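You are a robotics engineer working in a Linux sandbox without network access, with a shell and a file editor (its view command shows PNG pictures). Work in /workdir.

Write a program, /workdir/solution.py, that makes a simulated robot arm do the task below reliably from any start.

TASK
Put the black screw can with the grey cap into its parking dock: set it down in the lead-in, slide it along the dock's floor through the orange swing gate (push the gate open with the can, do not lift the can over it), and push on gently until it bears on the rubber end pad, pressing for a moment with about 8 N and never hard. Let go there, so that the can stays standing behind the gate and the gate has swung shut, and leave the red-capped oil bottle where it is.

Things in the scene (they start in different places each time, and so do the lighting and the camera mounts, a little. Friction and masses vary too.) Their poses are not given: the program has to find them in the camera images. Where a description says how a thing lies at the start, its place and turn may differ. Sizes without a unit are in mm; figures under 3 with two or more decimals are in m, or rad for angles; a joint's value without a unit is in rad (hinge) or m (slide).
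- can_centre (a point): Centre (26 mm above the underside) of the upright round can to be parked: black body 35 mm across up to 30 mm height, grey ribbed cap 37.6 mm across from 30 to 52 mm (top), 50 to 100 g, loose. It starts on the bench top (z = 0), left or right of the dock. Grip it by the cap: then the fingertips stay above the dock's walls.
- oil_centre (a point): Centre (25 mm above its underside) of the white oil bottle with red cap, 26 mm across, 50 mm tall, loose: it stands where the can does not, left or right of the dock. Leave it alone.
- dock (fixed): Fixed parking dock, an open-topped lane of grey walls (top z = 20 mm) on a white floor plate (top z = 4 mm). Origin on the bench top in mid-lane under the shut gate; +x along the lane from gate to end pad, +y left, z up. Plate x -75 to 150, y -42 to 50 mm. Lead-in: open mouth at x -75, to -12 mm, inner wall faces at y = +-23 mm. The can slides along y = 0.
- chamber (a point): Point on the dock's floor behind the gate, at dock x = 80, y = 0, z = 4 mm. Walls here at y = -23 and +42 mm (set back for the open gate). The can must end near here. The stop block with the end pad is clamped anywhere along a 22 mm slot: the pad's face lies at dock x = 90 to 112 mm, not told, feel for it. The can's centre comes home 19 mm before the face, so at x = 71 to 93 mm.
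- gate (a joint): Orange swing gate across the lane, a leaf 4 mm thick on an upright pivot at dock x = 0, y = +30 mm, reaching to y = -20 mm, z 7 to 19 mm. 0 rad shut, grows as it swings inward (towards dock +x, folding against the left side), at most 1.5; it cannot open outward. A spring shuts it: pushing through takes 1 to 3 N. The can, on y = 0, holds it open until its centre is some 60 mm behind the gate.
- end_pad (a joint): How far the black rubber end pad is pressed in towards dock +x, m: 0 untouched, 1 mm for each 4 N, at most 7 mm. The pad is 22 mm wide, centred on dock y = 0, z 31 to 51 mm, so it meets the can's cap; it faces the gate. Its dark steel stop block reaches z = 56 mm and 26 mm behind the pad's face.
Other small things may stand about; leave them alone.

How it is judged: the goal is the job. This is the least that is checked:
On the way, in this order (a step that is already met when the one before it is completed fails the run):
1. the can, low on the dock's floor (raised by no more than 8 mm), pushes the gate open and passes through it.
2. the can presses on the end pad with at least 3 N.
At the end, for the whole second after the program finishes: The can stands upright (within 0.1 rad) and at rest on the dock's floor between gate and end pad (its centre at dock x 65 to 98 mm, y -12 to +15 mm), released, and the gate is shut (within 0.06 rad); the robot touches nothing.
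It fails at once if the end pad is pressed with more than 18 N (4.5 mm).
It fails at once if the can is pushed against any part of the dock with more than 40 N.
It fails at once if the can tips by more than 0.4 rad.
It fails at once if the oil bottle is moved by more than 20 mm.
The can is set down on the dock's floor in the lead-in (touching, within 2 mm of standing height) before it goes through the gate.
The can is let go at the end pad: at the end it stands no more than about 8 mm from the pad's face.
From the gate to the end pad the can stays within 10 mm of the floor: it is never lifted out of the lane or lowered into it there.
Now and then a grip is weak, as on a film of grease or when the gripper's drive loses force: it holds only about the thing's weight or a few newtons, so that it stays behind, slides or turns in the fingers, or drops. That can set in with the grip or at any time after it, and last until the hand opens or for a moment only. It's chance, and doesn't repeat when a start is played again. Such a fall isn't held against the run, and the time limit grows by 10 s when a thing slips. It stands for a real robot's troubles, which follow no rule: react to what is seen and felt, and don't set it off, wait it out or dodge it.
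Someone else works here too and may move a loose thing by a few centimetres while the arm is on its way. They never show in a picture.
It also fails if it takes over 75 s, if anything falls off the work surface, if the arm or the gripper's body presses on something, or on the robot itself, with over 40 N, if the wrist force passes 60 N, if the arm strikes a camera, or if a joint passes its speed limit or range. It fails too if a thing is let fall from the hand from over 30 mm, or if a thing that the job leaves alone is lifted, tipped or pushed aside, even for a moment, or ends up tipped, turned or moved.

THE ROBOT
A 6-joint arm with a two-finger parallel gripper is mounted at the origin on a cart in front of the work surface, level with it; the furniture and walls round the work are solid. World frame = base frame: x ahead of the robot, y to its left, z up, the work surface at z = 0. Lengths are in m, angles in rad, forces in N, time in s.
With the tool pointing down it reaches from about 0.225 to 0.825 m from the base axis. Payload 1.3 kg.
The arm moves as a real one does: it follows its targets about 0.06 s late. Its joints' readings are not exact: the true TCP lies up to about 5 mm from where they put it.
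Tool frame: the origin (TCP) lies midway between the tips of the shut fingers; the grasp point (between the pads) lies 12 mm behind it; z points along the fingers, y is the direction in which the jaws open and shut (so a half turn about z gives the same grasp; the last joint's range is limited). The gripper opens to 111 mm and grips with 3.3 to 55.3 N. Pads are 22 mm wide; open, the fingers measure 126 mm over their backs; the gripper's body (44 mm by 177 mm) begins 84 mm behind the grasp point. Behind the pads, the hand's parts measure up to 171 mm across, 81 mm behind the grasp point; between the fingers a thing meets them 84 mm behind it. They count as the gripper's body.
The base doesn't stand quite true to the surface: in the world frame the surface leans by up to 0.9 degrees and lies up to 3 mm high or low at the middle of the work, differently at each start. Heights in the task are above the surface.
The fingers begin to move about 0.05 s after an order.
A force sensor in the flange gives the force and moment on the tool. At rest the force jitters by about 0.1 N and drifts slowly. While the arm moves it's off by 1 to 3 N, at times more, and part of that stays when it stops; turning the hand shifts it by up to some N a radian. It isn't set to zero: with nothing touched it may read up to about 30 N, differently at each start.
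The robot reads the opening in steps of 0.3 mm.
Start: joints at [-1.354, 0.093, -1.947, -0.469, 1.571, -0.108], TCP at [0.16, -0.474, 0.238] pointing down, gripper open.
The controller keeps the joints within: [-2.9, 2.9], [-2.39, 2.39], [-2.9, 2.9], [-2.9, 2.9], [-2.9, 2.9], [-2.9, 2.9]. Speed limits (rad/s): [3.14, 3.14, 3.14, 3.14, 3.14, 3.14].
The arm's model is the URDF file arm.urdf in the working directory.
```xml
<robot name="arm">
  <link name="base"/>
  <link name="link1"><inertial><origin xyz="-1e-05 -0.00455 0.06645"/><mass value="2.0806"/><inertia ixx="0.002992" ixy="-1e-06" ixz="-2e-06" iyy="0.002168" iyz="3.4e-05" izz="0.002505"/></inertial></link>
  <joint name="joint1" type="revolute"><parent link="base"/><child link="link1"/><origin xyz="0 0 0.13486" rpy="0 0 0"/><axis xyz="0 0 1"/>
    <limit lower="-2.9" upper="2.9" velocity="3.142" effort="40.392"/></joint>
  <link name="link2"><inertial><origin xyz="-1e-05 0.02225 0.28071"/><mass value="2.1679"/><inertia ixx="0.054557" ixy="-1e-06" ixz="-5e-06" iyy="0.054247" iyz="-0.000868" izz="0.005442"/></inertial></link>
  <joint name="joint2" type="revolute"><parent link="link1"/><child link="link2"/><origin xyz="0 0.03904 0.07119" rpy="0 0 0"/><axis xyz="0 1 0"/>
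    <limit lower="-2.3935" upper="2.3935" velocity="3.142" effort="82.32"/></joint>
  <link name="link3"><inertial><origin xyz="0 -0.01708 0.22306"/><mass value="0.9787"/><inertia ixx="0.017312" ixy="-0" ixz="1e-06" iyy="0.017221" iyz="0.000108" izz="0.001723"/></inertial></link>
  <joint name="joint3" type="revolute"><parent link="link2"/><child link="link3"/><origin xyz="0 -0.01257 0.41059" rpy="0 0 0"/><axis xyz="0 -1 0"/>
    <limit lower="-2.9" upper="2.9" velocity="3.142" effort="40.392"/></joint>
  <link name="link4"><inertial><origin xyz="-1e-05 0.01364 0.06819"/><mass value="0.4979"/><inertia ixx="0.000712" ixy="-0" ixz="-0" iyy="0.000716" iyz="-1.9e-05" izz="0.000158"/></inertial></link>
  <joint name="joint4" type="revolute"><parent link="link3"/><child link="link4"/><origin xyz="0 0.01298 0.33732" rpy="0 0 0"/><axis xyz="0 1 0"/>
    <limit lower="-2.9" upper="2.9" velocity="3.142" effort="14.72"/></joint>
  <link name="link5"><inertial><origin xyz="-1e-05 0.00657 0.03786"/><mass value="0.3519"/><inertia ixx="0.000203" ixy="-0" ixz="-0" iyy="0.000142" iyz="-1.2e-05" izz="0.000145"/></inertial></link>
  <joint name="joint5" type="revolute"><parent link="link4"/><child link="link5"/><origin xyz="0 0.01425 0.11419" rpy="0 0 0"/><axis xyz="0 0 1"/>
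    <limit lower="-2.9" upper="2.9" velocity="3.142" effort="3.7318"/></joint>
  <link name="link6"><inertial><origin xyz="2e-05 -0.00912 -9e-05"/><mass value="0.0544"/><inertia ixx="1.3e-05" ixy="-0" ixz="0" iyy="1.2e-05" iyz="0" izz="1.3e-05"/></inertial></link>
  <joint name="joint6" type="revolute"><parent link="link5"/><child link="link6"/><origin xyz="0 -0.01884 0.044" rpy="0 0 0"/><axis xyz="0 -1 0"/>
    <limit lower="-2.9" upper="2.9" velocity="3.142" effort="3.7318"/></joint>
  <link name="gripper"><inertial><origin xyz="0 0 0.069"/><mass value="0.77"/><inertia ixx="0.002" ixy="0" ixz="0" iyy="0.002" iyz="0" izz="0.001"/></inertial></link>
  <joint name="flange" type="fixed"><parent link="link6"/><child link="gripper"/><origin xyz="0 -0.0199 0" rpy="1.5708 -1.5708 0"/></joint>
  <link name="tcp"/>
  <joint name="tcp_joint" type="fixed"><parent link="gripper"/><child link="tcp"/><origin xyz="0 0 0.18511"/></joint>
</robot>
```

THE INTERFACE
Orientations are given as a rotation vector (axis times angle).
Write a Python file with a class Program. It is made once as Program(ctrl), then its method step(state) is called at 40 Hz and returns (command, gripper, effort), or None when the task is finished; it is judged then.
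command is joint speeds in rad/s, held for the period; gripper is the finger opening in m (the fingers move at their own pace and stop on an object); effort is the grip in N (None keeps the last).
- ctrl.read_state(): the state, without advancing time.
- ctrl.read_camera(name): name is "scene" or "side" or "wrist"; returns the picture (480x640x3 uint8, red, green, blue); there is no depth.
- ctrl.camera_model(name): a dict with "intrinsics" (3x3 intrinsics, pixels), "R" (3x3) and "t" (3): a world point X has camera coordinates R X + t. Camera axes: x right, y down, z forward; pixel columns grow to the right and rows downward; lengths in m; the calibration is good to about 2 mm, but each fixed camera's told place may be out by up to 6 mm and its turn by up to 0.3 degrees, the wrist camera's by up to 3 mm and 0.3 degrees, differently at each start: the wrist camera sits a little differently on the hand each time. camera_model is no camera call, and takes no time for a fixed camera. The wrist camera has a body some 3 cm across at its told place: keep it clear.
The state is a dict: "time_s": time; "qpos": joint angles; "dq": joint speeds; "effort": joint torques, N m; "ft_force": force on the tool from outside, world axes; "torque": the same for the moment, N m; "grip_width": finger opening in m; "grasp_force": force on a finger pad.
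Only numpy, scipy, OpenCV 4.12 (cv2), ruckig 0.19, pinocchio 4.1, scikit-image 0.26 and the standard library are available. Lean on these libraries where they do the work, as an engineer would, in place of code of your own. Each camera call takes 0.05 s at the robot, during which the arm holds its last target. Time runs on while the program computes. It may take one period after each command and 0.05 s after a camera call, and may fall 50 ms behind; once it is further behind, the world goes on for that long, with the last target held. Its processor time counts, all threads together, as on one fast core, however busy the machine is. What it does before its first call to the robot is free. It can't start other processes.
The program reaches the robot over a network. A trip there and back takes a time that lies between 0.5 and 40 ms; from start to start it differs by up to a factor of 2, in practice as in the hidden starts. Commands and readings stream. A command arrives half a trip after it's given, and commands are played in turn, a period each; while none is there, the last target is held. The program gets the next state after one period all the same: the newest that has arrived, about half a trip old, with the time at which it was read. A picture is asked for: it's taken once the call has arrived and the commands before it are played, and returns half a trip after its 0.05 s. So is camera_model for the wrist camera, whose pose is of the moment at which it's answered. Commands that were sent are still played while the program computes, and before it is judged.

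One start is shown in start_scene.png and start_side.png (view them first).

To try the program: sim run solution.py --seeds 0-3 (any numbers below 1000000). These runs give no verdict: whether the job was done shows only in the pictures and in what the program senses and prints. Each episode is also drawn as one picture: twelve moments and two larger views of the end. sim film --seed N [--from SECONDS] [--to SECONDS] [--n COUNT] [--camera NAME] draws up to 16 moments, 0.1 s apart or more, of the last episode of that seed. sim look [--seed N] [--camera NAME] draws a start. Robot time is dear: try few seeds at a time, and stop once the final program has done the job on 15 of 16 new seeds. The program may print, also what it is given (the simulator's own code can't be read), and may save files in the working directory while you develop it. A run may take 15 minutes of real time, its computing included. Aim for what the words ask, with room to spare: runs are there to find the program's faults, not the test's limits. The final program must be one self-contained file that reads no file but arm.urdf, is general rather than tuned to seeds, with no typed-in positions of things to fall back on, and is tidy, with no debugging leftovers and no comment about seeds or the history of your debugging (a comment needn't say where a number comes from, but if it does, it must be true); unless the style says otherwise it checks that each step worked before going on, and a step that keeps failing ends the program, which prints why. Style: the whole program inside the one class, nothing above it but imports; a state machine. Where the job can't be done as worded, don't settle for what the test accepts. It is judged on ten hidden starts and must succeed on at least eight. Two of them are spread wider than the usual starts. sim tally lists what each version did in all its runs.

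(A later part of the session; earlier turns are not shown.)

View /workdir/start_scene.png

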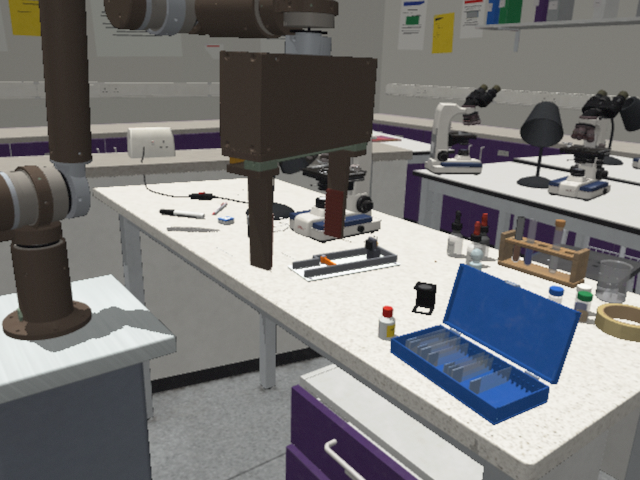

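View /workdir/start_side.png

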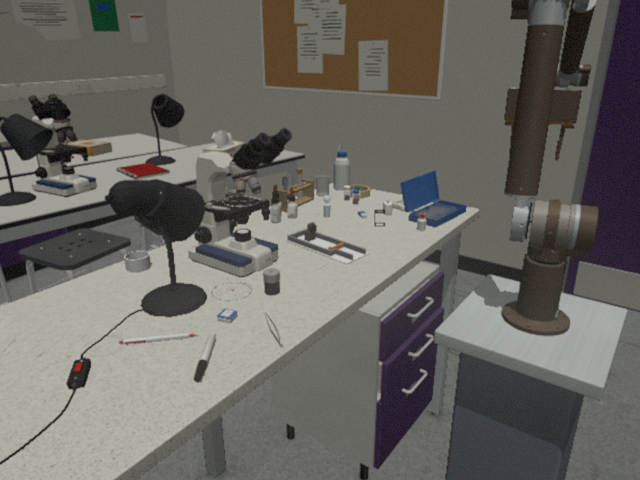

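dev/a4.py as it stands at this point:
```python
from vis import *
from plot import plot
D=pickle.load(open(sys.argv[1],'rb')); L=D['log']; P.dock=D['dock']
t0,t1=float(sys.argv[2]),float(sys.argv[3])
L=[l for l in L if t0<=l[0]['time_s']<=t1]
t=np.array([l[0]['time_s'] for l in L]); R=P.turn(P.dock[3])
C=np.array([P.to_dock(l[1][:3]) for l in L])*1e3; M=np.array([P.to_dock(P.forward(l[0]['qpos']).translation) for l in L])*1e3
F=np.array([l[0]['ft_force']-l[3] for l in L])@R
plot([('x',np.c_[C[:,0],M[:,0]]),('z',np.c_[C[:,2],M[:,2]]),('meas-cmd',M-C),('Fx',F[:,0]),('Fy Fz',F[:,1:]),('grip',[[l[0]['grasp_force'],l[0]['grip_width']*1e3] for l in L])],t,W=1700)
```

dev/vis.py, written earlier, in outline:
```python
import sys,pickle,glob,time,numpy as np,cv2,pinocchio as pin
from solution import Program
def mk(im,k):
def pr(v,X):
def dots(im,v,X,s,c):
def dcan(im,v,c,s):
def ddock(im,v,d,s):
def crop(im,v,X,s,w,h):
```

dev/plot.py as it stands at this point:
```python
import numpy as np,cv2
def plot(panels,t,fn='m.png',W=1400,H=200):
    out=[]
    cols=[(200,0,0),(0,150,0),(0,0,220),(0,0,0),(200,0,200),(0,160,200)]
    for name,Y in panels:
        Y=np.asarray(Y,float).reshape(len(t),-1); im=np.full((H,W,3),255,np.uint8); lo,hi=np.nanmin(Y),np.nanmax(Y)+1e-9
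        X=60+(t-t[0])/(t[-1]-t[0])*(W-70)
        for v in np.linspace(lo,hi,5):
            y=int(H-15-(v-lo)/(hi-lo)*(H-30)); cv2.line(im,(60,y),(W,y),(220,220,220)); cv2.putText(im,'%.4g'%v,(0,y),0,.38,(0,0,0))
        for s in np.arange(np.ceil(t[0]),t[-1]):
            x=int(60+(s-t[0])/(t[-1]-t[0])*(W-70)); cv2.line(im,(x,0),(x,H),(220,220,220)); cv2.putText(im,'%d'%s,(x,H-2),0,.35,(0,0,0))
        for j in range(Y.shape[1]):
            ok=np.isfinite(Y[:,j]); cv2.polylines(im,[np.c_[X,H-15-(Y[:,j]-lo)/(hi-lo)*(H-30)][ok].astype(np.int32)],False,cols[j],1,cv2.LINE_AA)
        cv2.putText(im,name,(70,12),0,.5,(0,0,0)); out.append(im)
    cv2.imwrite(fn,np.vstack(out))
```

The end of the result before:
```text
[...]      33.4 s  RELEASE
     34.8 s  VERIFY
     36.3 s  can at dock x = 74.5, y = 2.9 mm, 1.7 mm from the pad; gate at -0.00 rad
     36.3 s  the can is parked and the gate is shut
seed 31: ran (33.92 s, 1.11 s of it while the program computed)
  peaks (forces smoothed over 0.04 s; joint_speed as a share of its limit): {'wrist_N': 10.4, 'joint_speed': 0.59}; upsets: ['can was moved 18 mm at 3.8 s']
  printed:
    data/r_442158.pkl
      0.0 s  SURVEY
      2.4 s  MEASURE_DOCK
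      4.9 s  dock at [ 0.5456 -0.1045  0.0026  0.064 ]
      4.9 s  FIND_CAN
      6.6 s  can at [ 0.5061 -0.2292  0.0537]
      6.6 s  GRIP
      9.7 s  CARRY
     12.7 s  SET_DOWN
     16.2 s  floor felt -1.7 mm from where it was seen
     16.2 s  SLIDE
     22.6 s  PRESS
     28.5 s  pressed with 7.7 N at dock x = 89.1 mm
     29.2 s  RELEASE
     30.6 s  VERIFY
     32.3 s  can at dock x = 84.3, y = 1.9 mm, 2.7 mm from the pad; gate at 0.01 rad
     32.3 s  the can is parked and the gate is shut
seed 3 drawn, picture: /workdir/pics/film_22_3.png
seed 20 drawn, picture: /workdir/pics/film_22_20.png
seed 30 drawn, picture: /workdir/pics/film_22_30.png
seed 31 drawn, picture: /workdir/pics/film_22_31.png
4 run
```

```bash
cd /workdir; python dev/a4.py data/r_457477.pkl 8 35; python - <<'E'
import pickle,cv2,numpy as np
D=pickle.load(open('data/r_457477.pkl','rb'))
print([(round(l[0]['time_s'],2),round(l[0]['grasp_force'],1),round(l[0]['grip_width']*1e3,1)) for l in D['log'] if 9.2<l[0]['time_s']<11.2])
I=[]
for f in ('457477','436815','451267'):
    D=pickle.load(open(f'data/r_{f}.pkl','rb')); V=D['views']; k=[i for i,v in enumerate(V) if v[4]=='SLIDE'][0]
    I.append(np.hstack([cv2.resize(cv2.imdecode(V[i][1],1)[y:y+260,220:420],None,fx=2,fy=2) for i,y in ((k,130),(k+14,130),(-2,130),(-1,10))]))
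cv2.imwrite('m2.png',np.vstack(I)[...,::-1])
E
```

View /workdir/m.png

View /workdir/m2.png

```text
[(9.22, 0.0, 57.9), (9.25, 0.0, 57.9), (9.28, 0.0, 57.9), (9.3, 0.0, 57.9), (9.32, 0.0, 57.9), (9.35, 0.0, 57.9), (9.38, 0.0, 57.9), (9.51, 0.0, 57.9), (9.53, 0.0, 57.9), (9.56, 0.0, 56.9), (9.58, 0.0, 54.6), (9.61, 0.0, 51.6), (9.63, 0.0, 48.3), (9.66, 0.0, 44.7), (9.68, 0.0, 40.7), (9.71, 22.2, 37.1), (9.73, 40.0, 36.7), (9.76, 40.0, 36.7), (9.78, 40.0, 36.7), (9.81, 40.0, 36.7), (9.83, 40.0, 36.7), (9.86, 40.0, 36.7), (9.88, 40.0, 36.7), (9.91, 40.0, 36.7), (9.93, 16.8, 37.1), (10.01, 6.8, 37.4), (10.03, 6.7, 37.4), (10.06, 6.6, 37.4), (10.08, 6.6, 37.4), (10.11, 6.6, 37.4), (10.13, 6.6, 37.4), (10.16, 6.6, 37.4), (10.18, 0.0, 38.4), (10.21, 0.0, 40.7), (10.23, 0.0, 43.7), (10.26, 0.0, 47.0), (10.28, 0.0, 50.6), (10.31, 0.0, 53.6), (10.33, 0.0, 55.6), (10.36, 0.0, 56.6), (10.38, 0.0, 57.3), (10.41, 0.0, 57.6), (10.43, 0.0, 57.6), (10.46, 0.0, 57.9), (10.48, 0.0, 57.9), (10.51, 0.0, 57.9), (10.53, 0.0, 57.9), (10.56, 0.0, 57.9), (10.58, 0.0, 57.9), (10.61, 0.0, 57.9), (10.63, 0.0, 57.9), (10.66, 0.0, 57.9), (10.68, 0.0, 57.9), (10.71, 0.0, 57.9), (10.73, 0.0, 57.9), (10.76, 0.0, 57.9), (10.78, 0.0, 57.9), (10.81, 0.0, 57.9), (10.83, 0.0, 57.9), (10.86, 0.0, 57.9), (10.88, 0.0, 57.9), (10.91, 0.0, 57.9), (10.93, 0.0, 57.9), (10.96, 0.0, 57.9), (10.98, 0.0, 57.9), (11.01, 0.0, 57.9), (11.03, 0.0, 57.9), (11.06, 0.0, 57.9), (11.08, 0.0, 57.9), (11.11, 0.0, 57.9), (11.13, 0.0, 57.9), (11.16, 0.0, 57.9), (11.18, 0.0, 57.9)]
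```

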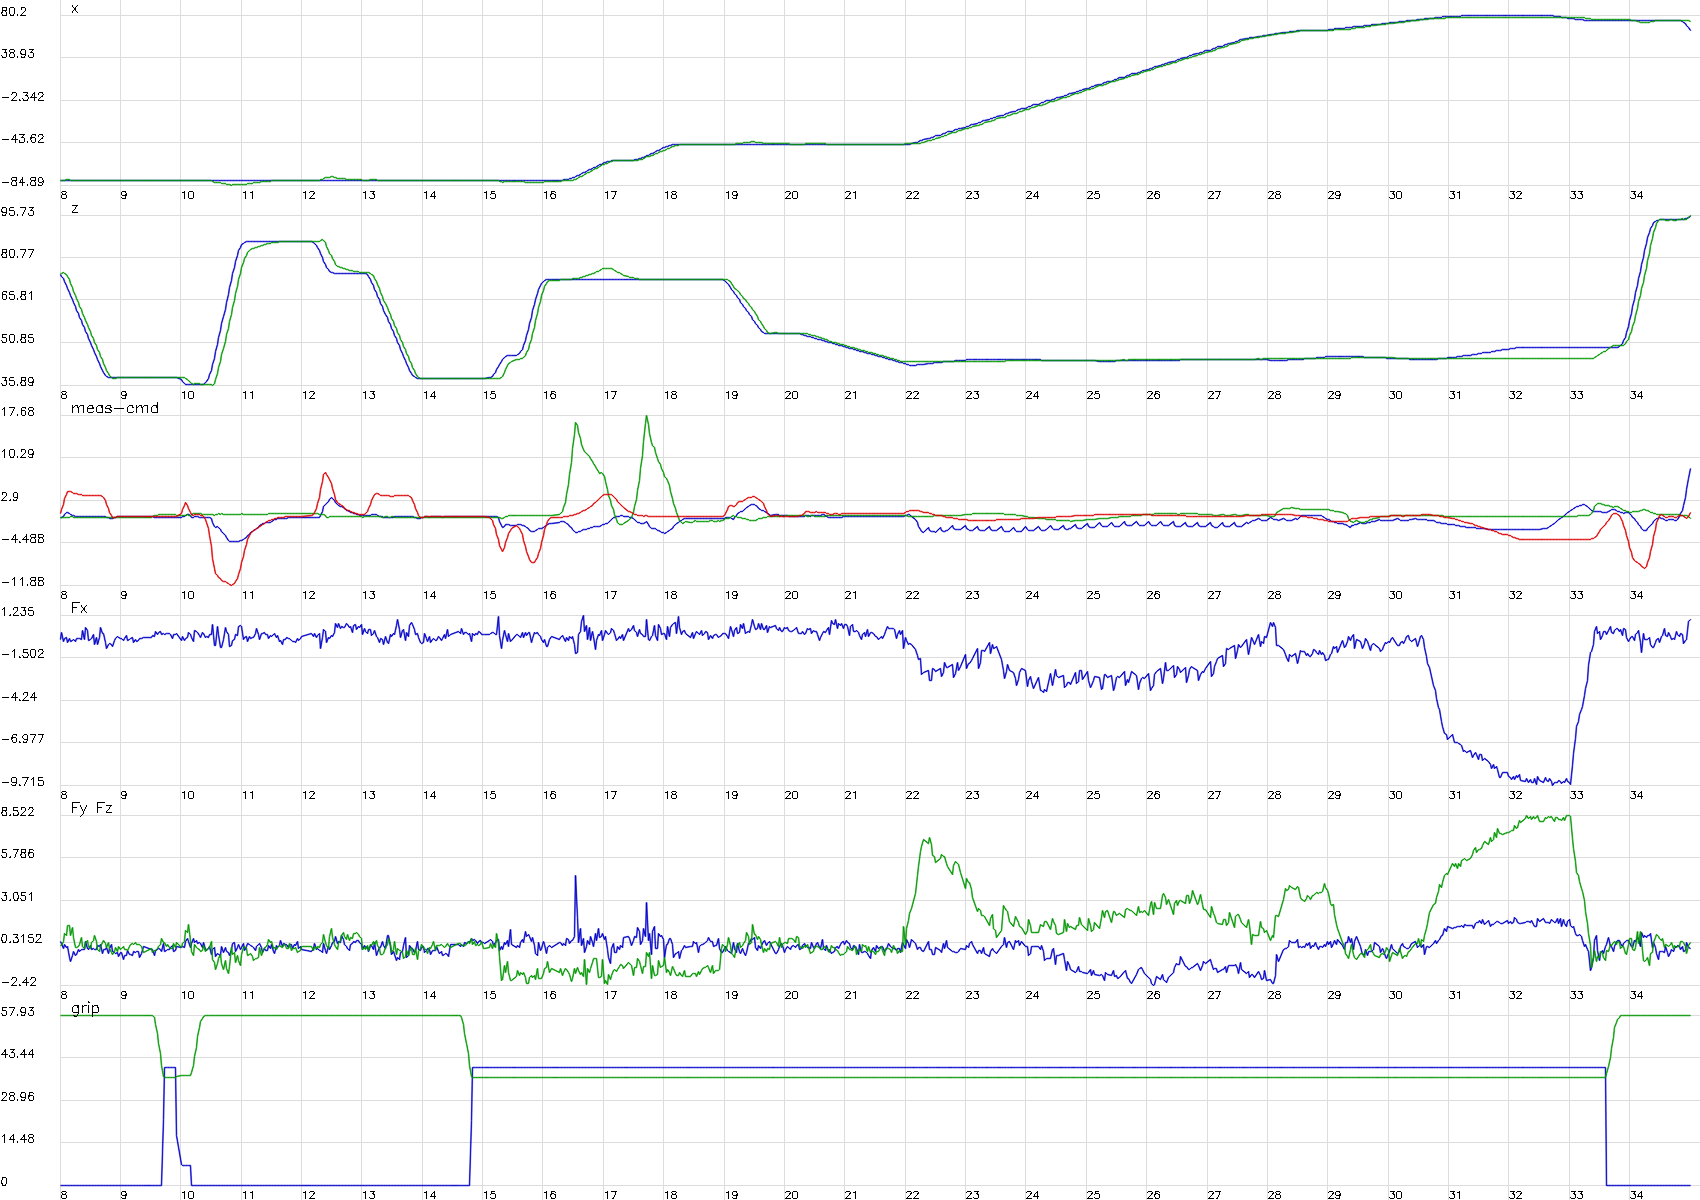

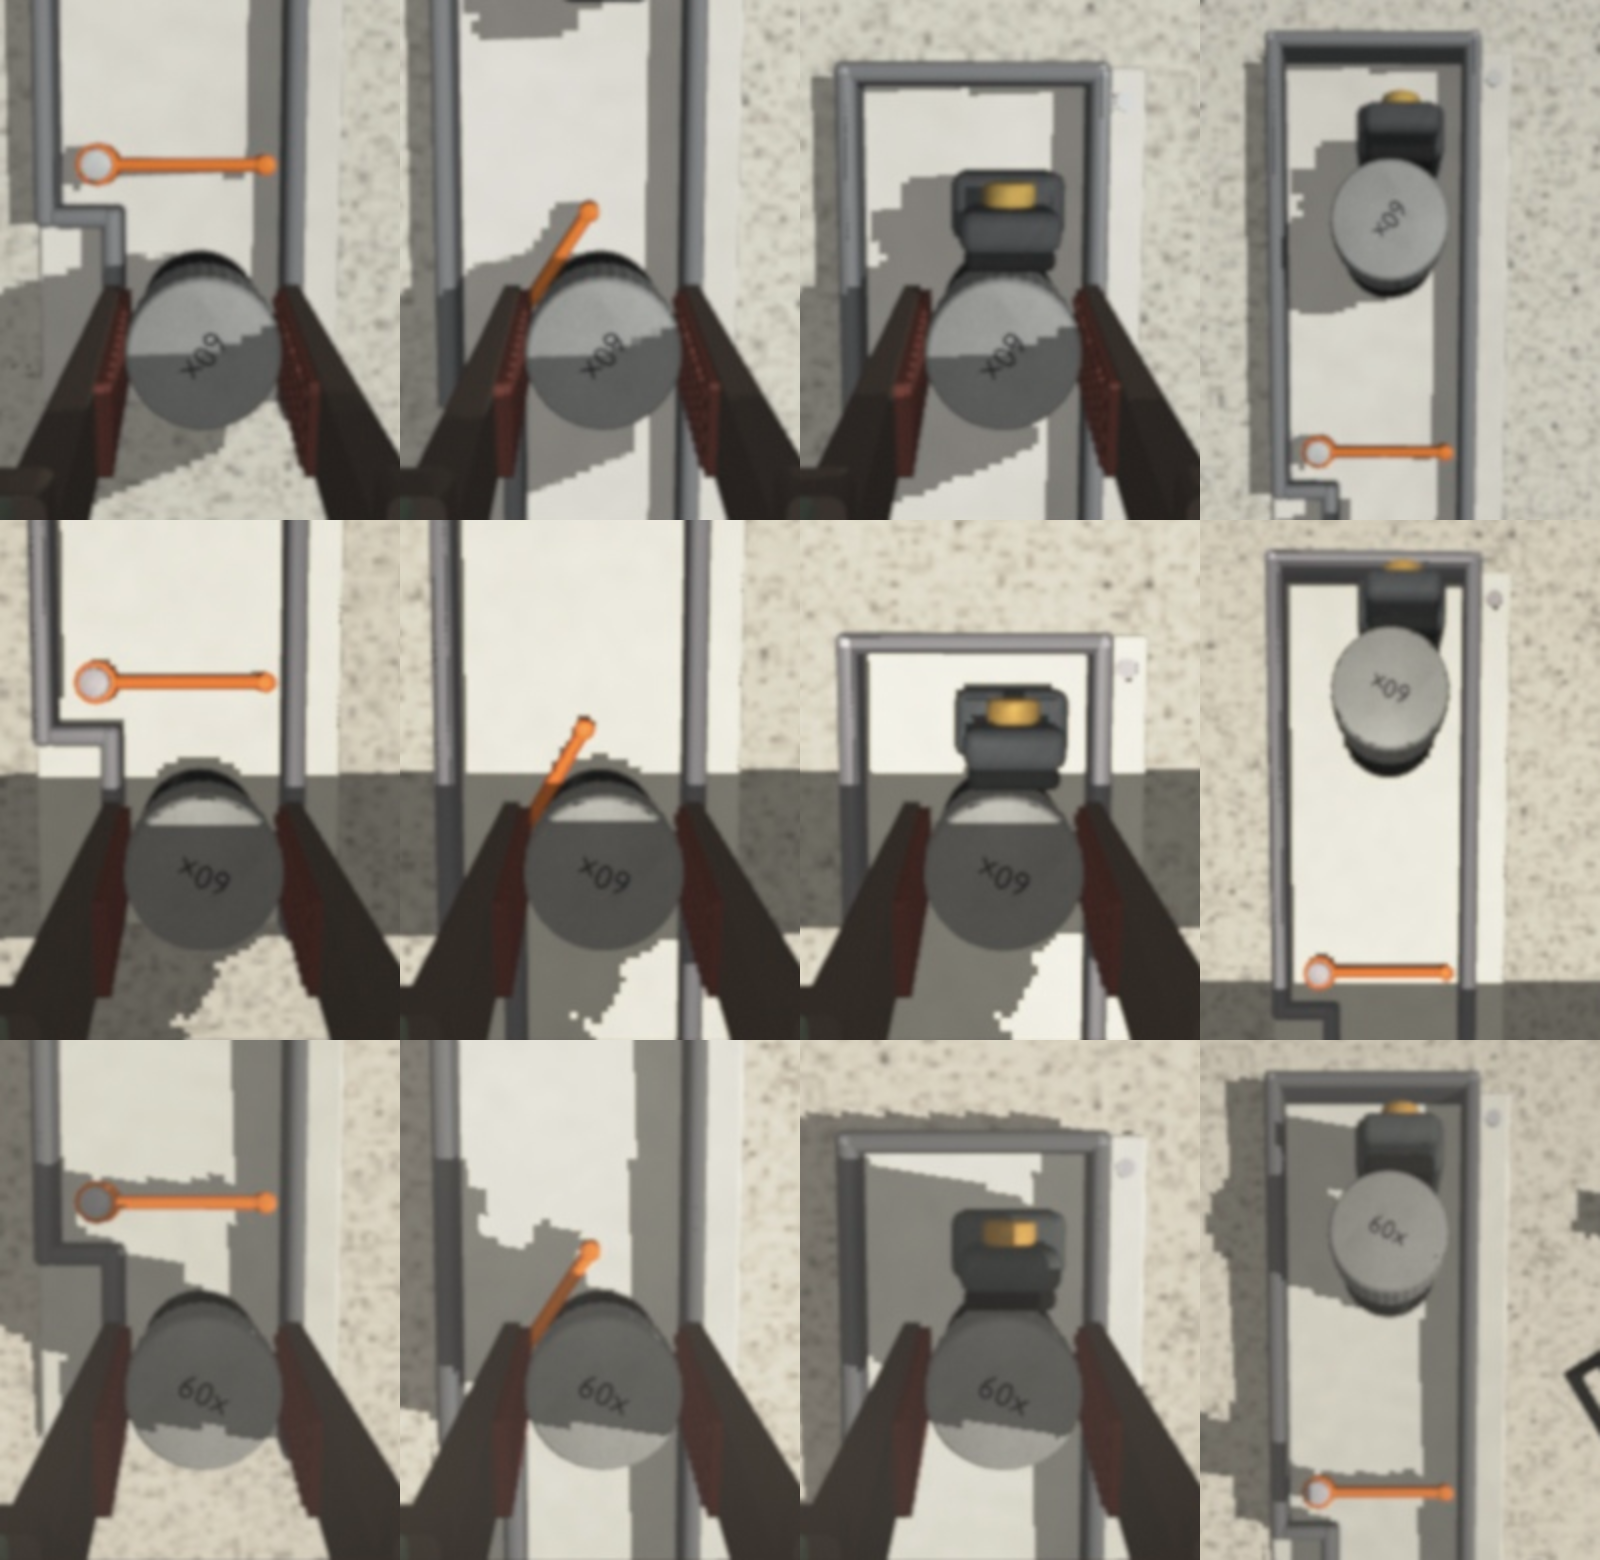

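```bash
cd /workdir; cat > dev/a6.py <<'E'
from vis import *
from plot import plot
pan=[]
for f in sys.argv[1:]:
    D=pickle.load(open(f,'rb')); P.dock=D['dock']; R=P.turn(P.dock[3])
    t0=[t for t,x in D['texts'] if x=='PRESS'][-1]; t1=[t for t,x in D['texts'] if x=='RELEASE'][-1]+.4
    L=[l for l in D['log'] if max(t0,t1-4.5)<=l[0]['time_s']<=t1]
    C=np.array([P.to_dock(l[1][:3]) for l in L])*1e3; T=[P.forward(l[0]['qpos']) for l in L]; M=np.array([P.to_dock(x.translation) for x in T])*1e3
    F=np.array([l[0]['ft_force']-l[3] for l in L])@R; Tq=np.array([l[0]['torque']-L[0][0]['torque'] for l in L])@R
    print(f)
    for i in range(0,len(L),7): print('%.2f'%L[i][0]['time_s'],C[i].round(1),M[i].round(1),F[i].round(1),Tq[i].round(2),((L[i][0]['qpos']-L[i][2])*1e3).round(1))
E
python dev/a6.py data/r_457477.pkl data/r_436815.pkl data/r_442158.pkl
```

```text
data/r_457477.pkl
29.25 [67.2  0.3 46. ] [66.1  0.9 45.2] [-0.4  0.1  0.3] [0. 0. 0.] [ 0.2 -0.  -2.5  0.3  0.9  0.1]
29.43 [68.6  0.3 45.9] [67.2 -0.7 45.6] [-0.  -0.1 -0.5] [-0.11  0.02 -0.05] [-0.7 -1.2 -2.9 -0.3 -4.5  0.1]
29.65 [70.   0.3 45.7] [69.  -0.5 45.6] [-0.5 -0.6 -0.1] [-0.04  0.03 -0.02] [-1.1 -1.1 -2.4 -0.7 -1.9  0.1]
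29.88 [71.4  0.3 45.5] [70.8  0.2 45.6] [-1.1 -0.3 -0.5] [-0.04  0.05 -0.  ] [-0.1 -1.  -2.  -0.9 -0.8  0.1]
30.05 [72.8  0.3 45.3] [72.2  0.4 45.4] [-0.3  0.2 -0.5] [-0.04  0.04 -0.02] [ 0.1 -1.1 -2.1 -1.1 -0.4  0.1]
30.28 [74.2  0.3 45.1] [73.6  0.5 45.2] [-0.3  0.  -0.5] [-0.03  0.03 -0.02] [ 0.1 -1.1 -2.1 -1.1 -0.3  0.1]
30.51 [75.6  0.3 44.9] [75.2  0.4 45.2] [-0.6  0.1  0.6] [-0.03  0.06 -0.04] [ 0.1 -1.2 -1.9 -1.3 -0.2  0.1]
30.68 [77.   0.3 44.9] [76.3  0.4 45.2] [-2.1  0.   2.3] [ 0.06  0.37 -0.01] [ 0.  -1.5 -2.5 -1.4 -0.4 -0. ]
30.91 [78.3  0.3 45.2] [77.1  0.4 45.2] [-6.   0.8  4.2] [0.15 0.93 0.01] [-0.  -1.6 -3.3 -1.1 -1.  -0. ]
31.14 [79.   0.3 45.8] [77.5  0.4 45.2] [-7.   1.3  5.1] [0.17 1.17 0.02] [-0.1 -1.1 -3.6 -0.5 -1.4 -0. ]
31.37 [79.5  0.3 46.4] [77.7  0.4 45.2] [-7.5  1.4  5.7] [0.18 1.28 0.01] [-0.1 -0.3 -3.8  0.1 -1.7  0. ]
31.54 [79.9  0.3 47.1] [77.8  0.4 45.2] [-7.7  1.5  6.4] [0.19 1.37 0.02] [-0.2  0.7 -4.1 -0.2 -1.8 -0. ]
31.77 [80.1  0.3 47.8] [77.9  0.4 45.2] [-8.7  1.6  7.4] [0.21 1.47 0.01] [-0.2  1.9 -4.  -0.1 -2.  -0. ]
32.00 [80.2  0.3 48.5] [78.   0.4 45.2] [-9.2  1.5  7.4] [0.2  1.48 0.02] [-0.2  3.3 -3.6 -0.2 -2.   0. ]
32.17 [80.2  0.3 49.2] [78.   0.4 45.2] [-9.1  1.6  8.2] [0.21 1.48 0.03] [-0.2  4.8 -3.2 -0.7 -2.  -0. ]
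32.40 [80.1  0.3 49.2] [78.   0.4 45.2] [-9.6  1.4  8.4] [0.2  1.51 0.02] [-0.2  4.8 -2.8 -0.  -2.   0. ]
32.62 [80.1  0.3 49.2] [78.   0.4 45.2] [-9.4  1.6  8.3] [0.2  1.49 0.02] [-0.2  4.9 -2.6  0.1 -2.1  0. ]
32.80 [78.7  0.3 49.2] [78.   0.4 45.2] [-9.6  1.9  8.3] [0.2  1.5  0.03] [ 0.5  6.7  1.9  2.8 -2.2  0.7]
32.98 [77.3  0.3 49.2] [78.   0.4 45.2] [-9.5  1.6  8.5] [0.21 1.5  0.02] [ 1.3  8.4  6.4  5.5 -2.3  1.5]
33.15 [75.9  0.3 49.2] [77.7  0.4 45.2] [-5.6  0.8  4.6] [ 0.01  0.85 -0.02] [ 1.9 10.1  9.5  5.9 -2.3  2.3]
33.33 [75.1  0.3 49.2] [76.6  0.5 45.3] [-2.  -0.3  0.9] [-0.17  0.34 -0.07] [ 2.2  9.8  8.   3.9 -2.8  5.3]
33.50 [75.1  0.3 49.2] [75.9  2.5 46.5] [ 0.2 -0.8 -0.7] [-0.03  0.06 -0.05] [3.4 5.8 3.3 1.7 1.8 7.6]
33.67 [75.1  0.3 49.2] [76.2  2.  49.1] [0.5 0.1 0.2] [-0.06  0.01 -0.06] [ 2.7  1.4  1.8 -0.5  1.8  3.9]
data/r_436815.pkl
27.85 [81.3  0.3 43. ] [80.9 -0.7 43.6] [-0.5 -0.7  1.1] [0. 0. 0.] [-1.5 -1.  -0.8 -1.5 -1.   0. ]
28.02 [82.7  0.3 43.1] [82.2 -0.3 43.6] [-1.2 -0.4  1.7] [0.04 0.05 0.  ] [-1.1 -1.1 -1.5 -1.8 -0.8 -0.1]
28.26 [84.1  0.3 43.2] [83.5 -0.  43.6] [-1.2 -0.1  2.2] [0.09 0.08 0.01] [-0.9 -1.  -1.7 -1.8 -0.1 -0.1]
28.48 [85.5  0.3 43.4] [85.   0.2 43.6] [-0.9  0.2  2.5] [0.04 0.07 0.  ] [-0.4 -0.7 -1.6 -1.5 -0.5 -0. ]
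28.66 [86.9  0.3 43.6] [86.2  0.2 43.6] [-0.7  0.   2.2] [0.04 0.04 0.  ] [-0.6 -0.7 -2.  -1.4 -0.2 -0.1]
28.88 [88.3  0.3 43.8] [87.5  0.4 43.6] [-0.5  0.2  1.6] [0.06 0.06 0.01] [-0.5 -0.6 -2.1 -1.3  0.1 -0.1]
29.11 [89.7  0.3 43.9] [89.   0.6 43.6] [-0.4  0.4  2.1] [0.07 0.06 0.01] [-0.2 -0.5 -2.2 -1.1  0.4 -0.1]
29.28 [91.1  0.3 43.9] [90.3  0.8 43.7] [-1.8  0.5  2. ] [0.11 0.17 0.03] [ 0.  -0.6 -2.4 -0.9  0.1 -0.1]
29.52 [92.5  0.3 44.2] [91.   0.7 43.7] [-4.2  1.2  3.7] [0.29 0.64 0.07] [-0.3 -1.1 -3.7 -0.7 -0.8 -0.5]
29.74 [93.5  0.3 44.7] [91.5  0.7 43.7] [-6.3  2.4  5.4] [0.47 1.02 0.12] [-0.7 -0.5 -4.2 -0.2 -0.8 -0.6]
29.97 [94.   0.3 45.4] [91.8  0.7 43.7] [-7.4  2.6  6.8] [0.52 1.18 0.13] [-0.8  0.3 -4.3  0.4 -1.3 -0.6]
30.14 [94.4  0.3 46.1] [91.9  0.7 43.7] [-8.   2.7  7.4] [0.55 1.26 0.13] [-0.9  1.5 -4.5  0.1 -1.4 -0.6]
30.37 [94.6  0.3 46.8] [92.   0.6 43.7] [-8.7  3.1  8. ] [0.6  1.35 0.14] [-1.1  2.8 -4.3 -0.  -1.4 -0.7]
30.60 [94.7  0.3 47.5] [92.1  0.6 43.7] [-9.2  3.   8.9] [0.61 1.38 0.16] [-1.1  4.3 -3.9 -0.2 -1.4 -0.7]
30.77 [94.7  0.3 47.7] [92.1  0.6 43.6] [-9.1  3.2  9.3] [0.61 1.39 0.15] [-1.1  4.7 -3.6  0.2 -1.4 -0.7]
31.00 [94.7  0.3 47.7] [92.1  0.6 43.7] [-9.1  3.2  9.1] [0.61 1.39 0.17] [-1.1  4.7 -3.6  0.2 -1.4 -0.7]
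31.23 [94.1  0.3 47.7] [92.1  0.6 43.6] [-9.3  3.1  9.1] [0.62 1.4  0.15] [-0.6  5.4 -1.7  1.3 -1.5 -0.2]
31.40 [92.7  0.3 47.7] [92.1  0.6 43.6] [-9.3  3.3  9.4] [0.63 1.38 0.15] [ 0.6  7.   2.5  3.8 -1.7  1. ]
31.57 [91.3  0.3 47.7] [92.1  0.6 43.6] [-8.9  3.2  9.1] [0.6  1.36 0.14] [ 1.7  8.6  6.7  6.3 -1.8  1.7]
31.75 [89.9  0.3 47.7] [91.8  0.7 43.6] [-4.9  1.5  5.4] [0.35 0.7  0.09] [ 2.4 10.3  9.   5.6 -1.1  2.2]
31.93 [89.3  0.3 47.7] [90.5  0.8 43.7] [-1.1  0.5  0.2] [0.07 0.16 0.02] [ 2.1  9.4  6.7  3.7 -1.3  1.7]
32.10 [89.3  0.3 47.7] [90.1  1.7 45.3] [-0.3 -0.  -0.6] [ 0.07  0.   -0.  ] [ 2.9  5.1  2.8  1.6 -0.2  1. ]
32.27 [89.3  0.3 47.7] [90.8  2.8 47.6] [-0.1  0.2  0.2] [ 0.05 -0.02  0.02] [ 4.9  1.1  1.5 -0.3  0.3  0.7]
data/r_442158.pkl
25.15 [80.   2.5 47. ] [79.6  2.3 47.4] [-1.1 -0.2  1.1] [0. 0. 0.] [-0.3 -1.2 -1.7 -1.5 -0.2  0.1]
25.32 [81.4  2.5 47. ] [80.9  1.9 47.4] [-0.9 -0.2  1.7] [-0.01  0.01 -0.  ] [-1.  -1.1 -1.9 -1.7 -0.1  0.1]
25.55 [82.8  2.5 47.1] [82.1  1.5 47.4] [-1.  -0.7  1.8] [ 0. -0.  0.] [-1.8 -1.1 -2.  -1.6 -0.1  0.1]
25.78 [84.2  2.5 47.2] [83.4  1.  47.4] [-1.3 -0.1  2. ] [ 0.01  0.02 -0.  ] [-2.5 -1.  -2.  -1.5 -0.2  0.1]
25.96 [85.6  2.5 47.3] [84.8  1.3 47.4] [-0.8 -1.1  1.3] [-0.07 -0.01 -0.  ] [-1.7 -0.9 -2.  -1.5 -1.1  0.1]
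26.18 [87.   2.5 47.4] [86.2  1.9 47.4] [-0.9 -1.   1.7] [-0.07  0.    0.01] [-0.8 -0.8 -2.2 -1.4 -1.   0.1]
26.41 [88.4  2.5 47.6] [87.5  2.3 47.5] [-2.2 -0.3  2.9] [ 0.01  0.22 -0.  ] [-0.3 -1.  -2.6 -1.2 -0.9  0.1]
26.63 [89.7  2.5 47.9] [88.4  2.3 47.5] [-5.7  0.4  4.5] [0.1  0.79 0.03] [-0.3 -1.1 -3.2 -0.2 -1.6  0.1]
26.81 [90.5  2.5 48.5] [88.7  2.3 47.5] [-6.8  0.1  5.2] [0.16 1.   0.03] [-0.6 -0.7 -3.8  0.2 -1.7  0. ]
27.04 [91.   2.5 49.1] [88.8  2.3 47.5] [-7.7  0.4  5.2] [0.18 1.1  0.04] [-0.7 -0.1 -4.1  0.7 -1.7  0. ]
27.27 [91.4  2.5 49.7] [89.   2.3 47.5] [-7.9  0.7  4.9] [0.19 1.17 0.05] [-0.8  0.5 -4.3  1.  -1.8  0. ]
27.44 [91.6  2.5 50.2] [89.1  2.3 47.5] [-8.4  0.7  5.5] [0.2  1.24 0.06] [-0.9  1.4 -4.4  1.2 -1.9  0. ]
27.67 [91.8  2.5 50.9] [89.1  2.3 47.5] [-8.6  0.7  5.9] [0.21 1.28 0.05] [-1.   2.5 -4.3  1.  -1.9  0. ]
27.89 [91.9  2.5 51.4] [89.1  2.3 47.5] [-8.9  0.6  6.1] [0.22 1.31 0.06] [-1.   3.3 -4.   1.4 -2.  -0. ]
28.07 [92.   2.5 51.4] [89.2  2.3 47.5] [-8.9  0.6  6.1] [0.21 1.3  0.07] [-1.   3.3 -4.   1.7 -1.9  0. ]
28.30 [92.   2.5 51.4] [89.2  2.3 47.5] [-9.   0.7  6.6] [0.21 1.33 0.07] [-1.   3.2 -4.   1.8 -1.9 -0. ]
28.52 [91.4  2.5 51.4] [89.2  2.3 47.5] [-9.1  0.7  6.3] [0.22 1.33 0.05] [-0.7  4.  -2.   2.9 -2.   0.3]
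28.70 [90.   2.5 51.4] [89.2  2.3 47.5] [-9.   0.9  6.3] [0.23 1.32 0.06] [ 0.   6.   2.6  5.6 -2.1  1. ]
28.88 [88.6  2.5 51.4] [89.2  2.3 47.5] [-9.2  0.5  6.3] [0.21 1.32 0.05] [ 0.7  7.9  7.2  8.3 -2.2  1.7]
29.05 [87.2  2.5 51.4] [88.9  2.3 47.4] [-5.9 -0.2  5.2] [0.09 0.77 0.03] [ 1.2  9.9  9.5  6.3 -1.9  2.1]
29.23 [86.3  2.5 51.4] [87.9  2.3 47.5] [-1.9 -0.8  1.8] [-0.09  0.14  0.  ] [ 0.8  9.8  8.   3.5 -0.6  1.5]
29.40 [86.3  2.5 51.4] [86.2  3.  47.9] [ 0.2 -0.8 -0.5] [-0.05 -0.06 -0.01] [0.3 6.3 2.5 2.4 1.2 1. ]
29.57 [86.3  2.5 51.4] [86.9  3.8 50.7] [-0.1 -0.5  0.3] [-0.05 -0.07 -0.02] [1.8 1.8 1.2 0.1 1.3 0.7]
```

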